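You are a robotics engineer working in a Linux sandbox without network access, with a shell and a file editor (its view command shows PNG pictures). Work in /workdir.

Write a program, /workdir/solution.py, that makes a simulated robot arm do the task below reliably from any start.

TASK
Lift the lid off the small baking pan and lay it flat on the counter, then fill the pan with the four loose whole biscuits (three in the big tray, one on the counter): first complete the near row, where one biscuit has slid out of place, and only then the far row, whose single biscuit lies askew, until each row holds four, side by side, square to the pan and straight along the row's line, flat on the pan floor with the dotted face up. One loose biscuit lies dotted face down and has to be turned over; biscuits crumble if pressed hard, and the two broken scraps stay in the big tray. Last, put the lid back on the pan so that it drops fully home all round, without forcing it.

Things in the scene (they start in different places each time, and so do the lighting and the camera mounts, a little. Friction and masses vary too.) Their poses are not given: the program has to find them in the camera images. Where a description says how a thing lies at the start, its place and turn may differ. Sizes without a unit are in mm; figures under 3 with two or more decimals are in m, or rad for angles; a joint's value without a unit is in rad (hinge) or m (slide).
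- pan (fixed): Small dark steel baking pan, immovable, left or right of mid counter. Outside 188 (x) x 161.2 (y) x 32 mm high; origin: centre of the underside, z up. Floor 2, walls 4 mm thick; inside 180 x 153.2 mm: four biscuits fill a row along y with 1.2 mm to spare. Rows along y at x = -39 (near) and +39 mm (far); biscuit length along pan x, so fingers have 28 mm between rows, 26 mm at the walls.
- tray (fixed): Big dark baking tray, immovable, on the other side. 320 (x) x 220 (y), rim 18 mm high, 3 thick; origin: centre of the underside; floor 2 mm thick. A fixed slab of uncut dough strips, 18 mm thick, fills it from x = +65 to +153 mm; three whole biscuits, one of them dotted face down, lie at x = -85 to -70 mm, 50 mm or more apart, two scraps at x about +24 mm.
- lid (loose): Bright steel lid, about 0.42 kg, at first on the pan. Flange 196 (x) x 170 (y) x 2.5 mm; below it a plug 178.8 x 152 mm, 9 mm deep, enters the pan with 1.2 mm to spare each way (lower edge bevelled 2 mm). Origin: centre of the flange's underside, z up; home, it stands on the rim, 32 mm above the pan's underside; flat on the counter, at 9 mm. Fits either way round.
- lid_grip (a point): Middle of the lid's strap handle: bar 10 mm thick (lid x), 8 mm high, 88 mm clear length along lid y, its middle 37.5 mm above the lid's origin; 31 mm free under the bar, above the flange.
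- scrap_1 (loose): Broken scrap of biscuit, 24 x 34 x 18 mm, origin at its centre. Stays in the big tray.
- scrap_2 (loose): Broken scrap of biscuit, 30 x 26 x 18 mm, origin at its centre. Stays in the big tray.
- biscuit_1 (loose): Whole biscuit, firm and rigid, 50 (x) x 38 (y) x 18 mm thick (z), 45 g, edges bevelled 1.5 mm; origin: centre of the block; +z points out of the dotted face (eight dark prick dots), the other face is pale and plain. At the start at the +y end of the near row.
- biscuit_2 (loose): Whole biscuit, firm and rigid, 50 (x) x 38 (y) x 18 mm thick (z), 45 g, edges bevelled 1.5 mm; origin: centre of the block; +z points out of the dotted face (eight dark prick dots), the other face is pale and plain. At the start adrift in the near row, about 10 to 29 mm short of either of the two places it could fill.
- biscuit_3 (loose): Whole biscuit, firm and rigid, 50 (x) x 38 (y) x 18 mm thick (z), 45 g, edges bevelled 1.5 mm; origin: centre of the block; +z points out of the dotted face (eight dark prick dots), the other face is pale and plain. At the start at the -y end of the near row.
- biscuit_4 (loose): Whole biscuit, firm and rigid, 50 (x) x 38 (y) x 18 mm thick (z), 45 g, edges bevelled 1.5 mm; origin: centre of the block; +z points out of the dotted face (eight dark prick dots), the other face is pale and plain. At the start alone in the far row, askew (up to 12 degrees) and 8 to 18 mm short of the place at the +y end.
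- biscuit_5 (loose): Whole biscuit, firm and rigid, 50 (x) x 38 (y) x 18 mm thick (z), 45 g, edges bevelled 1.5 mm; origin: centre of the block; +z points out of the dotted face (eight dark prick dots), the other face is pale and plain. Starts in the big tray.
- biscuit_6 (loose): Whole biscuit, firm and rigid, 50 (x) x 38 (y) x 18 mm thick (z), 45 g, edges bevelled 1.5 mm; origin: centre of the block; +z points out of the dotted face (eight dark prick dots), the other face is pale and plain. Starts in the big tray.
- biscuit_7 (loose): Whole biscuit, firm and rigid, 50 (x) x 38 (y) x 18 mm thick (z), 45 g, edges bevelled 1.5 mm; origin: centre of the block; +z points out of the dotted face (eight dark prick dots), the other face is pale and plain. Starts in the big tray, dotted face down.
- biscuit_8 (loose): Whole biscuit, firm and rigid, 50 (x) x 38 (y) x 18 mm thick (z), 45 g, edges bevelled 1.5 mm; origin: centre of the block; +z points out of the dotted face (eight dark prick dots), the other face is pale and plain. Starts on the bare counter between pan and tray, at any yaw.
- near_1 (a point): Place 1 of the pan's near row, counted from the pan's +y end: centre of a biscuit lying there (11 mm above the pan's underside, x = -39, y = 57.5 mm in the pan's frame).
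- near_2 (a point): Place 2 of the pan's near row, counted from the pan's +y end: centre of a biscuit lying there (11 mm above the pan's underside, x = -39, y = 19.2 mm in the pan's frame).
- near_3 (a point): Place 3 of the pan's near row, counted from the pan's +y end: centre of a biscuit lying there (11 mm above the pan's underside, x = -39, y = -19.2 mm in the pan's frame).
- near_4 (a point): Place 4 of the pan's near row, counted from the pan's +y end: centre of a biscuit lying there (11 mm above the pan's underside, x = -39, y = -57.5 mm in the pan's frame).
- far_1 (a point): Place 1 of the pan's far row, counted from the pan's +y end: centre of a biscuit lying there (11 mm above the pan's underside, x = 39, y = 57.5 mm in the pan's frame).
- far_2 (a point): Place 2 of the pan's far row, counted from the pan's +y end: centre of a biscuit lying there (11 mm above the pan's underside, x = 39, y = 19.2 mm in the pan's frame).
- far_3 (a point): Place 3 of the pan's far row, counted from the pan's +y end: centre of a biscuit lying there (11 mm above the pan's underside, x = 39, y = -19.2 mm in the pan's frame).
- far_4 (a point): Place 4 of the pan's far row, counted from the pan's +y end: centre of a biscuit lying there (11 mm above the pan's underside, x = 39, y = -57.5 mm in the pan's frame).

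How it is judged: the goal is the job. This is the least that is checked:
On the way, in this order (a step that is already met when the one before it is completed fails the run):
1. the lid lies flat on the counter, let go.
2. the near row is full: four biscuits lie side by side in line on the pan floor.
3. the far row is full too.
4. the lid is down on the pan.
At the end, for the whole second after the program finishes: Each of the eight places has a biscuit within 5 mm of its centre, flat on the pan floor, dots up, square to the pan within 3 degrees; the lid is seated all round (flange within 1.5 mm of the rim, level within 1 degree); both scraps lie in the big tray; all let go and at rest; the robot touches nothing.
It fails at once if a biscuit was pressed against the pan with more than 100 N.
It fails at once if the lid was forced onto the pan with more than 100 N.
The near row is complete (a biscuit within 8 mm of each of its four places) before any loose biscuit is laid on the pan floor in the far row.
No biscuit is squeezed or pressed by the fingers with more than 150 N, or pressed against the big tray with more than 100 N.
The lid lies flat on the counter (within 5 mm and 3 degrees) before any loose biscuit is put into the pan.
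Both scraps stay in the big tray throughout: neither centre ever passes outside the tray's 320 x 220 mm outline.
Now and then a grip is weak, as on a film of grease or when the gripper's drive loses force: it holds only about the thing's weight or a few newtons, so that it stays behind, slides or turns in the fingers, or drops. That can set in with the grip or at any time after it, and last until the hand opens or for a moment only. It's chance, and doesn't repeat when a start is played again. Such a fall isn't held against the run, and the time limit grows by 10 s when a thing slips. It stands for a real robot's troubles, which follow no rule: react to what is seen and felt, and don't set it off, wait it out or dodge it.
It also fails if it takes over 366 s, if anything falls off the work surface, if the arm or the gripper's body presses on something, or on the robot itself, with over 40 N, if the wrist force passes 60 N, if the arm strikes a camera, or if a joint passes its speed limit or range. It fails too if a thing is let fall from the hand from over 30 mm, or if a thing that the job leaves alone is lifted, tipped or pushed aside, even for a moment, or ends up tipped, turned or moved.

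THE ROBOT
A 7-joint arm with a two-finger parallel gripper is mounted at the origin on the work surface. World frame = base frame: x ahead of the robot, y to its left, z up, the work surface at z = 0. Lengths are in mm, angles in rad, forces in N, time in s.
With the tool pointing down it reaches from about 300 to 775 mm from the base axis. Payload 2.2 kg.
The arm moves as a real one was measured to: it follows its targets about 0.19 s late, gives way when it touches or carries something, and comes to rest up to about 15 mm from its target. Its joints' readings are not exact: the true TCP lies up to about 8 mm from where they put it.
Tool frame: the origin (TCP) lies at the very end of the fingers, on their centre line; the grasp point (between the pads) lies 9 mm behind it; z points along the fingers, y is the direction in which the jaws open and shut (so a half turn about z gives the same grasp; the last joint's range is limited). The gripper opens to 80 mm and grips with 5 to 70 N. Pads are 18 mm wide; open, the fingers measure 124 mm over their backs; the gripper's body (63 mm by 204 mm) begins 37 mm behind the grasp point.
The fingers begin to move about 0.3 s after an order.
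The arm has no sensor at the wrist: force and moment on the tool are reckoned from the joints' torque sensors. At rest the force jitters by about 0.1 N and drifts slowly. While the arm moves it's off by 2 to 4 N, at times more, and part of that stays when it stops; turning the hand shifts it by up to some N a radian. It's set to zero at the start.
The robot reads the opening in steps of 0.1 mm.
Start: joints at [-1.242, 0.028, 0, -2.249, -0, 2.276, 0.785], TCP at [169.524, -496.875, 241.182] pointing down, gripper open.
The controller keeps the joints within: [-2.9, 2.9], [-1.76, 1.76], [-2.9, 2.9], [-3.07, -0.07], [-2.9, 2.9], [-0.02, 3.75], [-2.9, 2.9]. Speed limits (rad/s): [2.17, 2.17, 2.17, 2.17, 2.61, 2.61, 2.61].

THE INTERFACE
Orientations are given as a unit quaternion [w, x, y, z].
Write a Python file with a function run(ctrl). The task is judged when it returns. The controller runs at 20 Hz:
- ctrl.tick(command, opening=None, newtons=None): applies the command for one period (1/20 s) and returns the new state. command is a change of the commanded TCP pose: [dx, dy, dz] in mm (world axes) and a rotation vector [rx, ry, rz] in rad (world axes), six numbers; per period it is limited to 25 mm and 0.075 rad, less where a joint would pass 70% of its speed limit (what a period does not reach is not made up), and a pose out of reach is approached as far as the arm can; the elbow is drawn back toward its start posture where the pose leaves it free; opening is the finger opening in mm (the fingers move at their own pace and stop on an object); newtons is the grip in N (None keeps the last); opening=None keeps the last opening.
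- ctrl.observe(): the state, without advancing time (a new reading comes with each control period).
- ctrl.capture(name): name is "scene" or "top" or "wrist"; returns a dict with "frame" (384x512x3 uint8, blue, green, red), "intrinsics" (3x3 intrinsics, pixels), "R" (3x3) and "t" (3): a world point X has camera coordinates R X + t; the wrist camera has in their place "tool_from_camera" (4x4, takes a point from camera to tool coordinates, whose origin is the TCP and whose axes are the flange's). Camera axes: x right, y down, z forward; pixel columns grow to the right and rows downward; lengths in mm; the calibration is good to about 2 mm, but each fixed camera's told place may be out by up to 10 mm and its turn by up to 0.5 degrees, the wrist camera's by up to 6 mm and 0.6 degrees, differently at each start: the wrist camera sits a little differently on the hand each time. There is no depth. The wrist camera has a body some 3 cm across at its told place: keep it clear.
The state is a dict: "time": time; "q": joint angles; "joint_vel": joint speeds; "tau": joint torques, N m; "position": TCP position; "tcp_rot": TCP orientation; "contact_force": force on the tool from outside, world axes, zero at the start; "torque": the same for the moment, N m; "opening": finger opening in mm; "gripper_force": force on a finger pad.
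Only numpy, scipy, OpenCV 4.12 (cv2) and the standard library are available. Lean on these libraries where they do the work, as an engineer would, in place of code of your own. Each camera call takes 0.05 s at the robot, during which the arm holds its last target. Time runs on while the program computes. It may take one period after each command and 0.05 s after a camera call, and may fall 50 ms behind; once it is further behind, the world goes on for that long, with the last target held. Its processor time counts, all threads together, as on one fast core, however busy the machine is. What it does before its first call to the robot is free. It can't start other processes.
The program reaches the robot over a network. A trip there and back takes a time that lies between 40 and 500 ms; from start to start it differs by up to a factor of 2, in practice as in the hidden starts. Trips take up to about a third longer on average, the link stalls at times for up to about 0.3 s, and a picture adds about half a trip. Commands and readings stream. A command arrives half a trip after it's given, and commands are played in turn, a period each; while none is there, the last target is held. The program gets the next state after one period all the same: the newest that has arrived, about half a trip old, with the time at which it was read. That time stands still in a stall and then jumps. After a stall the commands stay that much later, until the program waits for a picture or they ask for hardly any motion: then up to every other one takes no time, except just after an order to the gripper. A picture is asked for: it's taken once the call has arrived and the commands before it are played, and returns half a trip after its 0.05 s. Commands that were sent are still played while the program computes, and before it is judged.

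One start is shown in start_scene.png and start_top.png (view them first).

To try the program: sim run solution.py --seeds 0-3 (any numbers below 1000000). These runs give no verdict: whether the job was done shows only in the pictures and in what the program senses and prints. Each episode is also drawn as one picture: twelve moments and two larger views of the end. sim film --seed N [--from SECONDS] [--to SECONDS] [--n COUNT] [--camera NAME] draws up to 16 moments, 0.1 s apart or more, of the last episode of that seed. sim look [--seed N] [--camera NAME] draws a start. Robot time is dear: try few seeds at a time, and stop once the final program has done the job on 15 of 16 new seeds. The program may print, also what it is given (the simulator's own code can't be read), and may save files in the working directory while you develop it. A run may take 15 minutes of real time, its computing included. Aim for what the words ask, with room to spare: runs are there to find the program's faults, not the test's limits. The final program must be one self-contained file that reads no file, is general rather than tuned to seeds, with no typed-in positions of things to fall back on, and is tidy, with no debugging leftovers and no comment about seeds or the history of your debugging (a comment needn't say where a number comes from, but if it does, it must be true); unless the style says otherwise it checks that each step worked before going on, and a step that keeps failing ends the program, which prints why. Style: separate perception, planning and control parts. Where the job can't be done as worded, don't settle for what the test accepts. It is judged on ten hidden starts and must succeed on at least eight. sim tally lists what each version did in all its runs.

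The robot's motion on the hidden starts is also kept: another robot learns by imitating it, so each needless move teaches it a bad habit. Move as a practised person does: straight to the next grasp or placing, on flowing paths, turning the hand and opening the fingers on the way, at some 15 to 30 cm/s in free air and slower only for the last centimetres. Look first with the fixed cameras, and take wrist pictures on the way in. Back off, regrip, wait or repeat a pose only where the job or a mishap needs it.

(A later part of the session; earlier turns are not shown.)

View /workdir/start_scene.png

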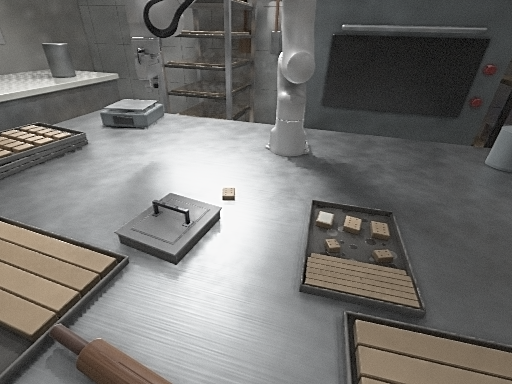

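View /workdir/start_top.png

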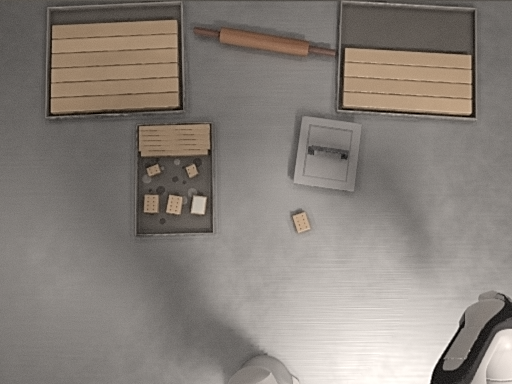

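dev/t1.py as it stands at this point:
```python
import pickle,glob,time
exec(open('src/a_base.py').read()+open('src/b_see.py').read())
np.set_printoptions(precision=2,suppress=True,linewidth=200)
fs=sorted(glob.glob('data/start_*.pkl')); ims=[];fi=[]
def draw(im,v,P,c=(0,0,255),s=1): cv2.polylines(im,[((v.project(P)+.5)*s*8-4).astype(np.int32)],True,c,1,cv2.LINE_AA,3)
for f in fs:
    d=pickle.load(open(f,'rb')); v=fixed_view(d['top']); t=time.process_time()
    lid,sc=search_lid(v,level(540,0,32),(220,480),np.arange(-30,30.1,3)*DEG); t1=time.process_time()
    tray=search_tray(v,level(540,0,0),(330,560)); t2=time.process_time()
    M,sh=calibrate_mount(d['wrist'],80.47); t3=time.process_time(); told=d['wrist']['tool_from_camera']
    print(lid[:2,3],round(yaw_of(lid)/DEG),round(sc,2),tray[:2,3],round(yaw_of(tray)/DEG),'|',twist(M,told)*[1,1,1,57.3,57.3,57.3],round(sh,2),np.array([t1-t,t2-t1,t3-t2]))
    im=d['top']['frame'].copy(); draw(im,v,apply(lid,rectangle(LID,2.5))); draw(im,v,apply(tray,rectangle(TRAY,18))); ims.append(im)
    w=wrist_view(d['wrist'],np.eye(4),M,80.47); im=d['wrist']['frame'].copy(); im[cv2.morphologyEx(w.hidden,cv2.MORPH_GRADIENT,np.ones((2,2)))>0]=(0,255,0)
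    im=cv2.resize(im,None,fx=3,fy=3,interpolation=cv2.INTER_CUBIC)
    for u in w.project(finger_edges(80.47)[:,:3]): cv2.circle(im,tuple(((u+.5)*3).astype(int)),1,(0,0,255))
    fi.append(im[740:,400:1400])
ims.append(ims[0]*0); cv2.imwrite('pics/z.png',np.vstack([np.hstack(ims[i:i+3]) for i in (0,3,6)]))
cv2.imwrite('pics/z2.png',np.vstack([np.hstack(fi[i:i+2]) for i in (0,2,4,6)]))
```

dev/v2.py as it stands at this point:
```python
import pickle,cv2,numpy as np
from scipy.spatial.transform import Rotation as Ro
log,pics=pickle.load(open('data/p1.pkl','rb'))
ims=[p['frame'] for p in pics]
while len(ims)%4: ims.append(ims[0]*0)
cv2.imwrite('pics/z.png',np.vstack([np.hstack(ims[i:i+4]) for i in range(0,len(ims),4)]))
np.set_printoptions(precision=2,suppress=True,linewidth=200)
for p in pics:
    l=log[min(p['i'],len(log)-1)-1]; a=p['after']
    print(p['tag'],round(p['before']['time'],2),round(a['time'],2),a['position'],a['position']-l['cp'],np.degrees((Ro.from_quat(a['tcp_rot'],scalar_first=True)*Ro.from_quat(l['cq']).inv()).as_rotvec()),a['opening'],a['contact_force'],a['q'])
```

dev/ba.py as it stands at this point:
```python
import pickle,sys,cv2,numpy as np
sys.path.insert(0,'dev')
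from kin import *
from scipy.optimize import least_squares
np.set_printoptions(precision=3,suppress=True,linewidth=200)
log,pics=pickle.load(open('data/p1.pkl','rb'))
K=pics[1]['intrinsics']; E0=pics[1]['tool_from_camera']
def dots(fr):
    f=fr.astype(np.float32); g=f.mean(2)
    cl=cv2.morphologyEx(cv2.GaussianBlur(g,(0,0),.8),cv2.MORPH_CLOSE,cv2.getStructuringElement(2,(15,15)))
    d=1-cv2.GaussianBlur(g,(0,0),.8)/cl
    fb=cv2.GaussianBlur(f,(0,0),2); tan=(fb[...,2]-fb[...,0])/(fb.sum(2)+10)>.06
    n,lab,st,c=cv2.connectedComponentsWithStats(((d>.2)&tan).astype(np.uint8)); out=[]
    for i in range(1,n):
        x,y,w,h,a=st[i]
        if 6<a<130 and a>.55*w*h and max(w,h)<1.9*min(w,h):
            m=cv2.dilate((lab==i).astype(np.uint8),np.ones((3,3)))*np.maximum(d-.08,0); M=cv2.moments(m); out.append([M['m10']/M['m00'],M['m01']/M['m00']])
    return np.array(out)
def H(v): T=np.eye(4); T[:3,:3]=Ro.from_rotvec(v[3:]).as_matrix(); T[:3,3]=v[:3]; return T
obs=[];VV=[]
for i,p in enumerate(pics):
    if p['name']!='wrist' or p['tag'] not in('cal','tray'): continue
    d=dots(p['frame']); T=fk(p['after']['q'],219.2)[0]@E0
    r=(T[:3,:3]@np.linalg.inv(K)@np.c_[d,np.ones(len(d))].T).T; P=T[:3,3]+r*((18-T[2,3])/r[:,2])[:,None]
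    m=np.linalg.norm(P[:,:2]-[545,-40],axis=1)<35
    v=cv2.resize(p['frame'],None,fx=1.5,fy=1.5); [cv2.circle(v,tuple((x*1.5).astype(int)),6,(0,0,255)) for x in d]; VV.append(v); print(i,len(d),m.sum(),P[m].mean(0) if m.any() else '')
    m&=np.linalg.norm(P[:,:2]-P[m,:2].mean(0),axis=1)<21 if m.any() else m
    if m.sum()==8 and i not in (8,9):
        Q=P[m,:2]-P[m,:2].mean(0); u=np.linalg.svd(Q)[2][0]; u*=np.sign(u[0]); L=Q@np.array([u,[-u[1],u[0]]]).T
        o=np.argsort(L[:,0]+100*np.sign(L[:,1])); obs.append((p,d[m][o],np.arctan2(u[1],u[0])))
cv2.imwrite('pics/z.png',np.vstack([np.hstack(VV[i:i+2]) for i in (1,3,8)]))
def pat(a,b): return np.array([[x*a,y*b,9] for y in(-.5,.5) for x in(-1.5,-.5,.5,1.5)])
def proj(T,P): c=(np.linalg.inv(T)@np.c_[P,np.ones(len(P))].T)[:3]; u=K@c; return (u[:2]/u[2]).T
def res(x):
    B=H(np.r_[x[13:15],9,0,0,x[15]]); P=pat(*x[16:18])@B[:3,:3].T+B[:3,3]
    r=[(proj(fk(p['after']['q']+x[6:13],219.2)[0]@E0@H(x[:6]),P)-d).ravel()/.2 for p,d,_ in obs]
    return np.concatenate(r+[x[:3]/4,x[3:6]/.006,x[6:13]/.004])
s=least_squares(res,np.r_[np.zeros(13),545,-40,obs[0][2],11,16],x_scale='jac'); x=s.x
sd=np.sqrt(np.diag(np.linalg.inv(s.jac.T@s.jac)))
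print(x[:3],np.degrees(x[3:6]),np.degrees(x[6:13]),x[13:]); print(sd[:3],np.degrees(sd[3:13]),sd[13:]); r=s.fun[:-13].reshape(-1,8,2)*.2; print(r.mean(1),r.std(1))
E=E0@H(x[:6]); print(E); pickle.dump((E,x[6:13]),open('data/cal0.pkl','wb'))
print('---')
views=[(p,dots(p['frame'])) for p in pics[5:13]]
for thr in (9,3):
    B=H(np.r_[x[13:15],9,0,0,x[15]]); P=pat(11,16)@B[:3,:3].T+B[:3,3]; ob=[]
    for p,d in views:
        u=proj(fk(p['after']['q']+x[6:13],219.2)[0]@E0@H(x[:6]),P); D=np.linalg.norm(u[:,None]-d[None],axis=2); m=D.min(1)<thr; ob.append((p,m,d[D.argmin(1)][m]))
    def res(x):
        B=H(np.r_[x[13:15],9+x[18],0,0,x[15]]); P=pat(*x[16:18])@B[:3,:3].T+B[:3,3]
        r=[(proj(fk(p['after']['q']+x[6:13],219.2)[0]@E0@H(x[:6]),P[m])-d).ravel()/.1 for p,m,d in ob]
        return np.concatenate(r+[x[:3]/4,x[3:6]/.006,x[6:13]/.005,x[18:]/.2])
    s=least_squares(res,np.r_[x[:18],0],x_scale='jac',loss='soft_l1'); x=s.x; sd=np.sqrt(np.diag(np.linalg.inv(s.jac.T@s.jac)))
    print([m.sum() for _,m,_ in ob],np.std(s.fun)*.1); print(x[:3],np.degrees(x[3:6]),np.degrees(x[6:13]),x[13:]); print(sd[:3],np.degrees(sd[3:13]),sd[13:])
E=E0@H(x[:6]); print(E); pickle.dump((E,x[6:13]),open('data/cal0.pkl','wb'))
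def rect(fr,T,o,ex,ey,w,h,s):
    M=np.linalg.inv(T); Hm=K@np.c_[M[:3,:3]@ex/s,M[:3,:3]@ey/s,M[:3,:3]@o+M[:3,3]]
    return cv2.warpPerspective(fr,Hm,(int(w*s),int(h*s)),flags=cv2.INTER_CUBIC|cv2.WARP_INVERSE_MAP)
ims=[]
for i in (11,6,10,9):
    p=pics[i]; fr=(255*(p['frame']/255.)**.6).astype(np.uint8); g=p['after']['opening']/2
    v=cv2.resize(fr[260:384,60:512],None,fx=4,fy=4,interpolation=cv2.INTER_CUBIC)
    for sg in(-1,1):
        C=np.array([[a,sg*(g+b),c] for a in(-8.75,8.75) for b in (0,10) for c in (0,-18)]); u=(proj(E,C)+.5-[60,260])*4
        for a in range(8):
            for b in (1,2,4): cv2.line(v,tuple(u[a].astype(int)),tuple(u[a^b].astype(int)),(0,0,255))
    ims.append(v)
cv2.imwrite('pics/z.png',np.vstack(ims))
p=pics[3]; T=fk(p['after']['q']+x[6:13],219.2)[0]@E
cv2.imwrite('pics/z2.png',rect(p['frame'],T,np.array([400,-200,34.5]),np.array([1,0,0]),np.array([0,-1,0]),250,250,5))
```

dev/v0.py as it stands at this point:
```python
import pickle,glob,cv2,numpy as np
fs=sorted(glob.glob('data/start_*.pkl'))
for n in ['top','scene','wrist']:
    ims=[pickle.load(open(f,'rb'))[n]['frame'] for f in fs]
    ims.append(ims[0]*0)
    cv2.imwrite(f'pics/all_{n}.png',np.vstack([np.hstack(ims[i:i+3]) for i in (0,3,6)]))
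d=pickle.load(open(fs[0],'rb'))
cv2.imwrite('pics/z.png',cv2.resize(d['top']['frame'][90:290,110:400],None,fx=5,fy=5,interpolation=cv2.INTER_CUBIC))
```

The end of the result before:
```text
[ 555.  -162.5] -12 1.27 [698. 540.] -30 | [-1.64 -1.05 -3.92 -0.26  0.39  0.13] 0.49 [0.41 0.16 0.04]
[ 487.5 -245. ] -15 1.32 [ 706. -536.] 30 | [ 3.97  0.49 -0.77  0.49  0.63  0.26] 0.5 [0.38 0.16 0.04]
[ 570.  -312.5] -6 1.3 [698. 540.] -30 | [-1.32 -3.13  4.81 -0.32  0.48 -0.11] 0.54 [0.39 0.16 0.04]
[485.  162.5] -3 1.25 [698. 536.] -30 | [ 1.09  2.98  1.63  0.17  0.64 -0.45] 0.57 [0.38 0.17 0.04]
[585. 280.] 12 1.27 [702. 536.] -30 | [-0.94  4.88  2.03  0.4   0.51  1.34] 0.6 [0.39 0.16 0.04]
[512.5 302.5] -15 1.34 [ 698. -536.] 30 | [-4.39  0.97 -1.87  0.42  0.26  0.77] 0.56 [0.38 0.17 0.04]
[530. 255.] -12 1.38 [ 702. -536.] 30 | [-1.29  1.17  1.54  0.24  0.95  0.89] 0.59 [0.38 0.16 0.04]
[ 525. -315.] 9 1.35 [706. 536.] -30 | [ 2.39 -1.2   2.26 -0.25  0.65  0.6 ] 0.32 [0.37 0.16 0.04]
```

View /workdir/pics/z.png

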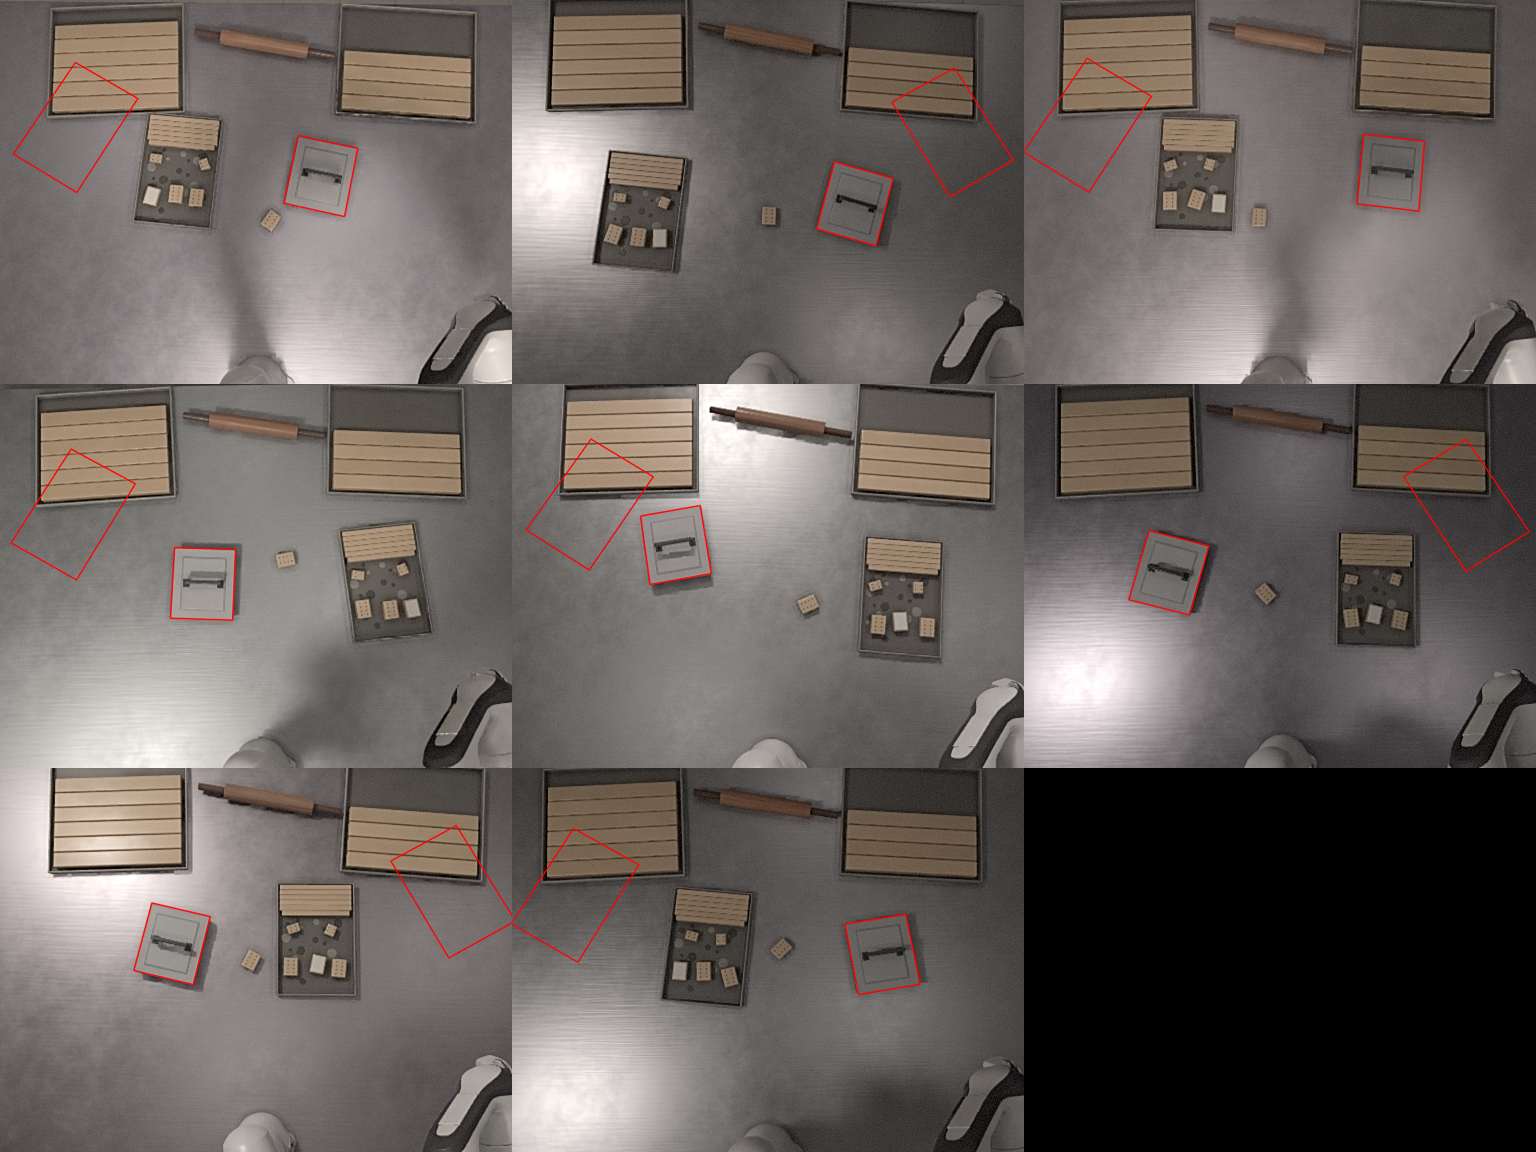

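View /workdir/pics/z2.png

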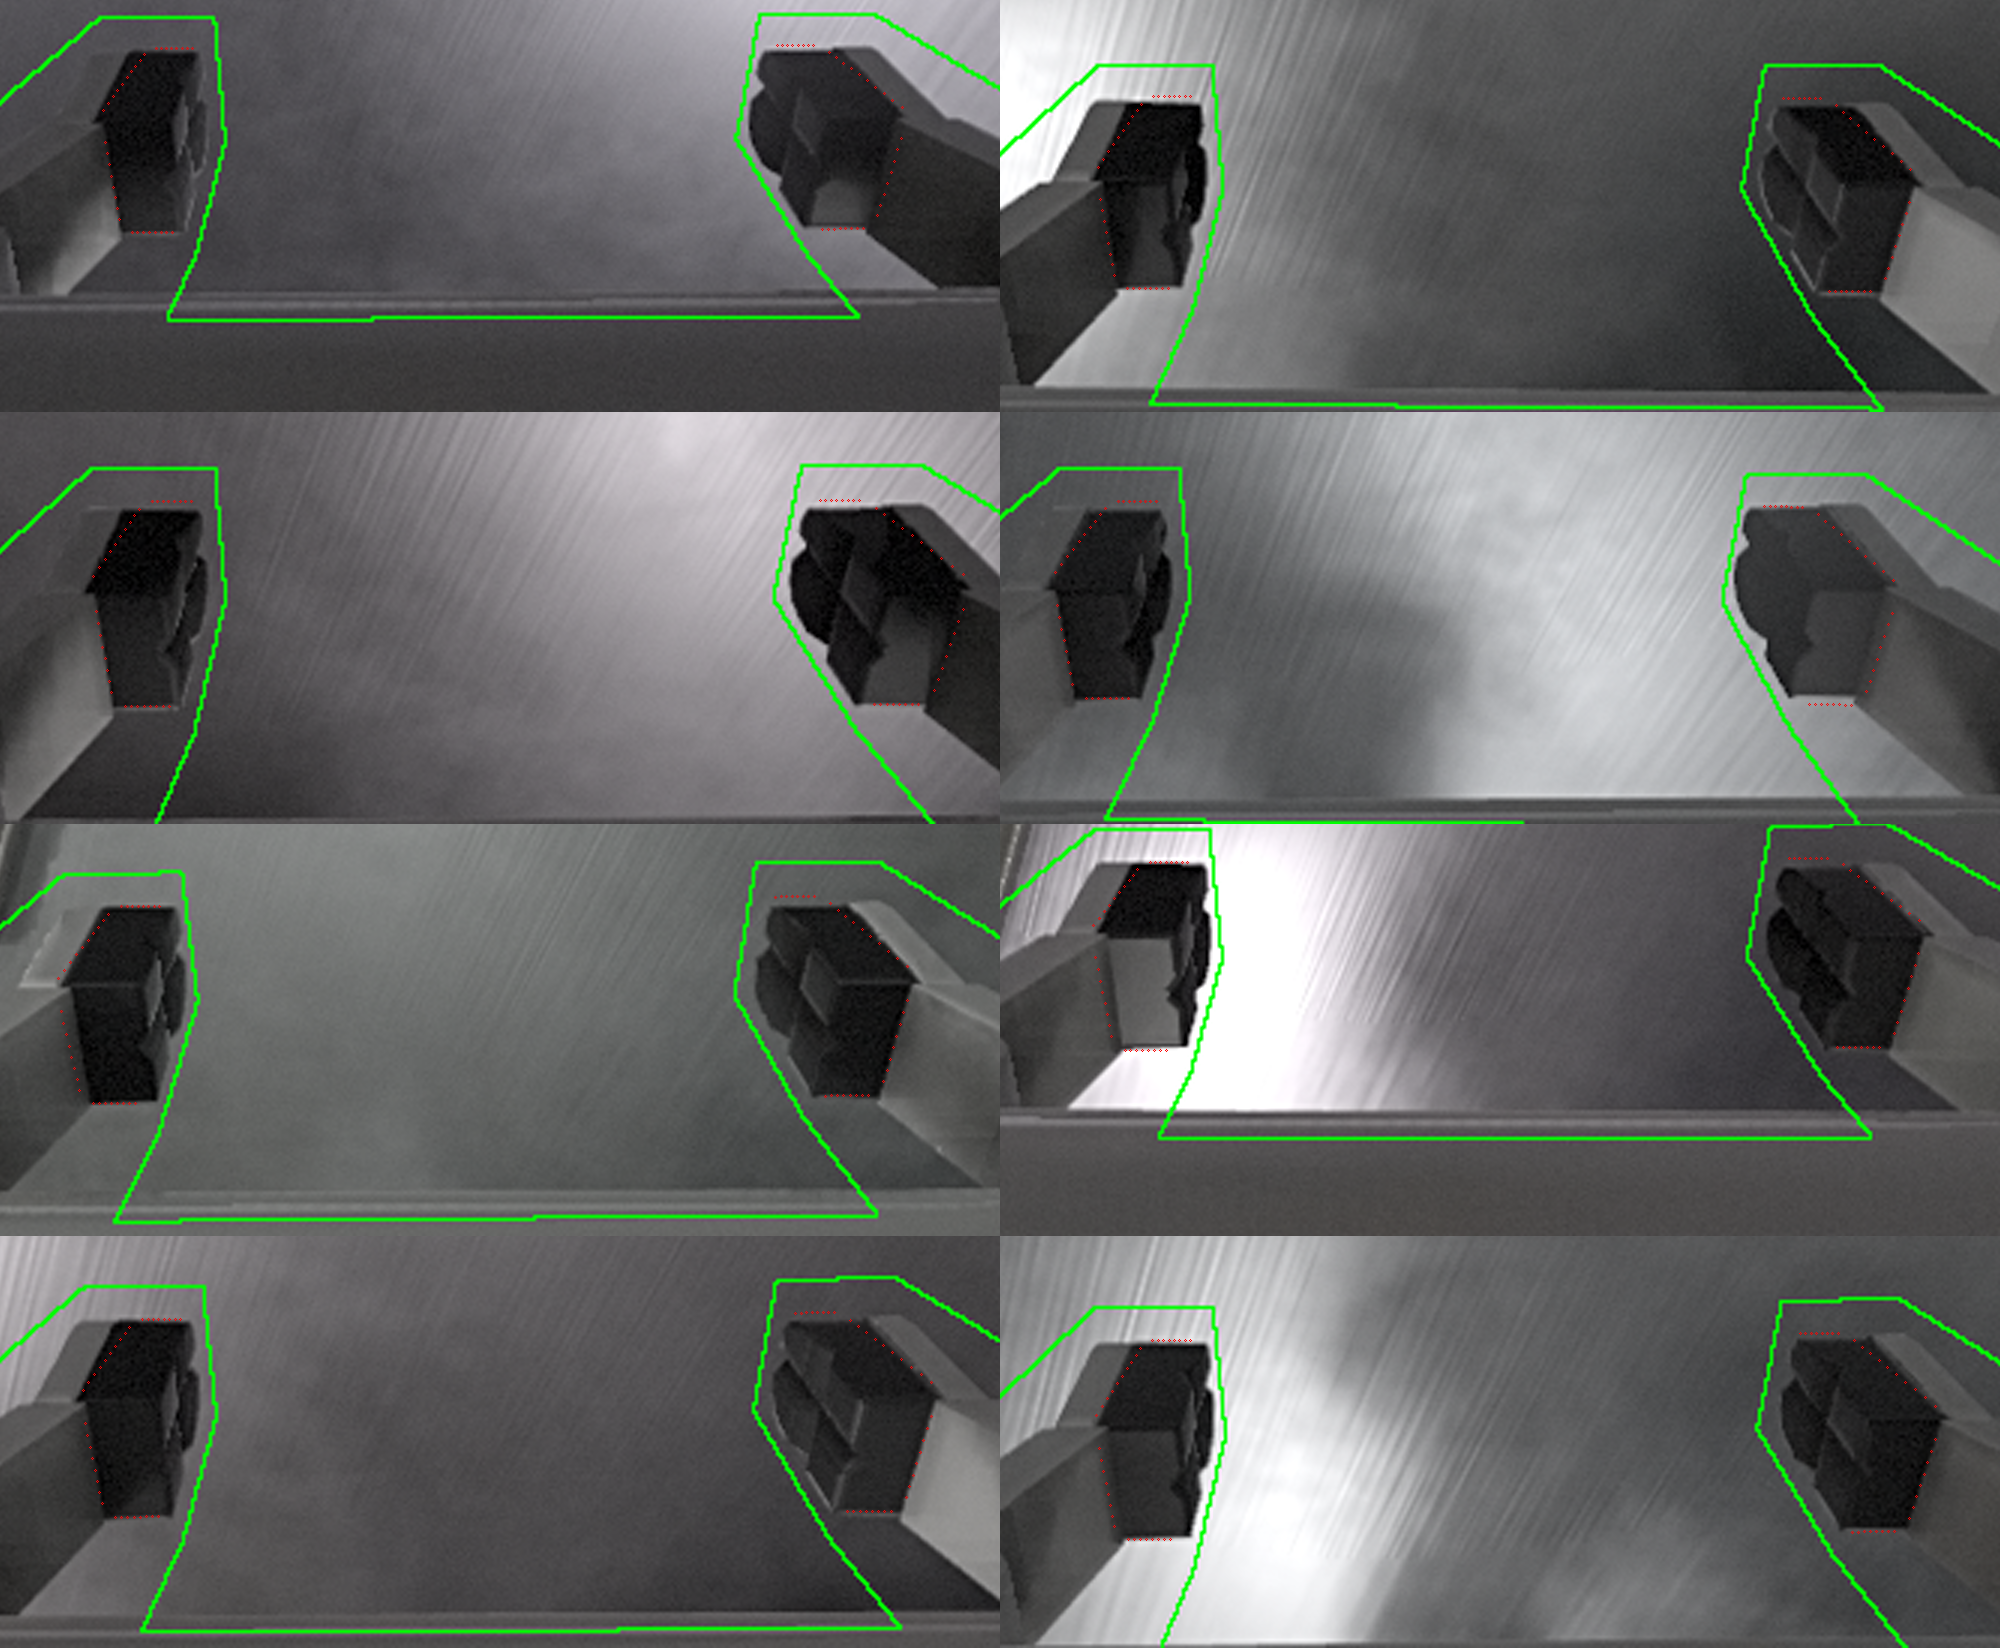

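```bash
cd /workdir; cat > dev/t2.py <<'E'
import pickle,glob,time
exec(open('src/a_base.py').read()+open('src/b_see.py').read())
np.set_printoptions(precision=2,suppress=True,linewidth=200)
def fe(opening,p):
    edges=[]
    for side in (-1,1):
        at=lambda x,y,z:np.array([x,side*(opening/2+y),z]); out=(0,side,0)
        def ed(a,b,br,sg,n):
            e=edge(a,b,br,sg,np.linalg.norm(a-b)/(n+.5)); return e
        edges+=[ed(at(p[0],1.5,0),at(p[0],7.5,0),(1,0,0),True,8),ed(at(p[1],1.5,-18),at(p[1],7.5,-18),(-1,0,0),False,8),
          ed(at(6,p[2],-1),at(8.5,p[3],-17),out,True,10),ed(at(6,p[4],-18),at(-8,p[5],-18),out,True,8),
          ed(at(-2,p[6],0),at(-6,p[7],0),(0,-side,0),True,5),ed(at(-8.5,p[8],-11),at(-8.5,p[9],-17),(0,-side,0),True,4)]
    return np.vstack(edges)
log,pics=pickle.load(open('data/p1.pkl','rb')); E,_=pickle.load(open('data/cal0.pkl','rb'))
shots=[(pickle.load(open(f,'rb'))['wrist'],80.47,k) for k,f in enumerate(sorted(glob.glob('data/start_*.pkl')))]+[(pics[i],pics[i]['after']['opening'],7) for i in (3,5,6,8,11,15)]
M0=[calibrate_mount(s,o)[0] for s,o,k in shots[:8]]; M0[7]=E
p0=np.array([5.3,-9.3,8.8,9.4,8.9,8.5,.3,.3,.3,.3]); x=np.r_[p0,np.zeros(48)]; views=[View(s,np.eye(4)) for s,_,_ in shots]
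def mount(x,k): return nudged(M0[k],x[10+6*k:16+6*k]*[1,1,1,DEG,DEG,DEG])
for reach in (5,4,3,2,2):
    obs=[]
    for v,(s,o,k) in zip(views,shots):
        v.camera=mount(x,k); e=fe(o,x[:10]); px,n=edge_normals(v.project,e); off,c=find_steps(v.gray,px,n,e[:,9],reach); obs.append((px+off[:,None]*n,n,c>.04))
    def res(x,sep=False):
        r=[]
        for v,(s,o,k),(f,n,u) in zip(views,shots,obs):
            v.camera=mount(x,k); r.append(((v.project(fe(o,x[:10])[:,:3])-f)*n).sum(1)*u/.4)
        if sep: return np.array(r)*.4
        for k in range(8): r.append(twist(mount(x,k),shots[k][0]['tool_from_camera'])/([3]*3+[.3*DEG]*3))
        r.append(twist(mount(x,7),E)/([.4]*3+[.15*DEG,.15*DEG,.4*DEG]))
        return np.concatenate(r)
    x=least_squares(res,x,loss='soft_l1',max_nfev=12).x; print(x[:10],np.median(abs(res(x,True))))
for k in range(8): print(twist(mount(x,k),shots[k][0]['tool_from_camera'])*[1,1,1,57.3,57.3,57.3])
print(twist(mount(x,7),E)*[1,1,1,57.3,57.3,57.3]); print(np.median(res(x,True),0))
fi=[]
for v,(s,o,k) in list(zip(views,shots))[:10]:
    v.camera=mount(x,k); im=cv2.resize((255*(s['frame']/255)**.6).astype(np.uint8),None,fx=3,fy=3,interpolation=cv2.INTER_CUBIC)
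    for u in v.project(fe(o,x[:10])[:,:3]): cv2.circle(im,tuple(((u+.5)*3).astype(int)),1,(0,0,255))
    fi.append(im[760:1060,400:1400])
cv2.imwrite('pics/z2.png',np.vstack([np.hstack(fi[i:i+2]) for i in (0,2,4,6,8)]))
E
OMP_NUM_THREADS=1 python3 dev/t2.py
```

View /workdir/pics/z2.png

```text
[ 5.25 -8.74  9.8   8.91  7.63  7.65  0.42 -0.24 -0.33 -0.52] 0.27027848735389537
[ 5.15 -8.92  9.87  8.73  7.66  7.69  0.48 -0.21 -0.46 -0.51] 0.2543660515275582
[ 5.12 -8.97  9.89  8.75  7.7   7.72  0.55 -0.2  -0.45 -0.5 ] 0.2528940528525092
[ 5.09 -9.01  9.89  8.76  7.71  7.74  0.6  -0.19 -0.45 -0.5 ] 0.24823378106008404
[ 5.09 -9.01  9.89  8.75  7.71  7.74  0.62 -0.19 -0.45 -0.5 ] 0.24615461100187017
[-0.79 -0.65 -1.55 -0.36 -0.75  0.07]
[ 3.61 -0.17  1.32  0.33  0.09 -0.03]
[-0.98 -1.31  6.3   0.12 -0.07  0.34]
[ 1.08  3.73  2.89 -0.22  0.12  0.08]
[-0.94  0.75  3.92 -0.49 -0.21 -0.11]
[-4.27 -3.2   0.13 -0.56 -0.52 -0.68]
[-1.52 -2.    4.66 -0.68 -0.09 -0.41]
[ 2.19 -3.28  4.31 -0.7  -0.12 -0.01]
[-1.35  0.68  2.12 -0.04 -0.07  0.51]
[-0.15 -0.17 -0.18 -0.21 -0.3  -0.31 -0.33 -0.36 -0.05 -0.09 -0.12 -0.18 -0.28 -0.47 -0.65 -0.86  0.26  0.1   0.13  0.1   0.05  0.05 -0.03 -0.06 -0.13 -0.11 -0.02  0.01 -0.13 -0.03 -0.02 -0.04  0.01
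  0.02 -0.01 -0.32 -0.45 -0.23 -0.04  0.26  0.03  0.1   0.24  0.18  0.2   0.17  0.16  0.17  0.19  0.16  0.21  0.5   0.47  0.41  0.36  0.33  0.29  0.22  0.09 -0.27 -0.54 -0.36 -0.6  -0.25 -0.33 -0.08
  0.19  0.2   0.49  0.08  0.07  0.14  0.18  0.13  0.1   0.12  0.17  0.65  0.08 -0.    0.06  0.6  -0.13 -0.17 -0.2  -0.22]
```

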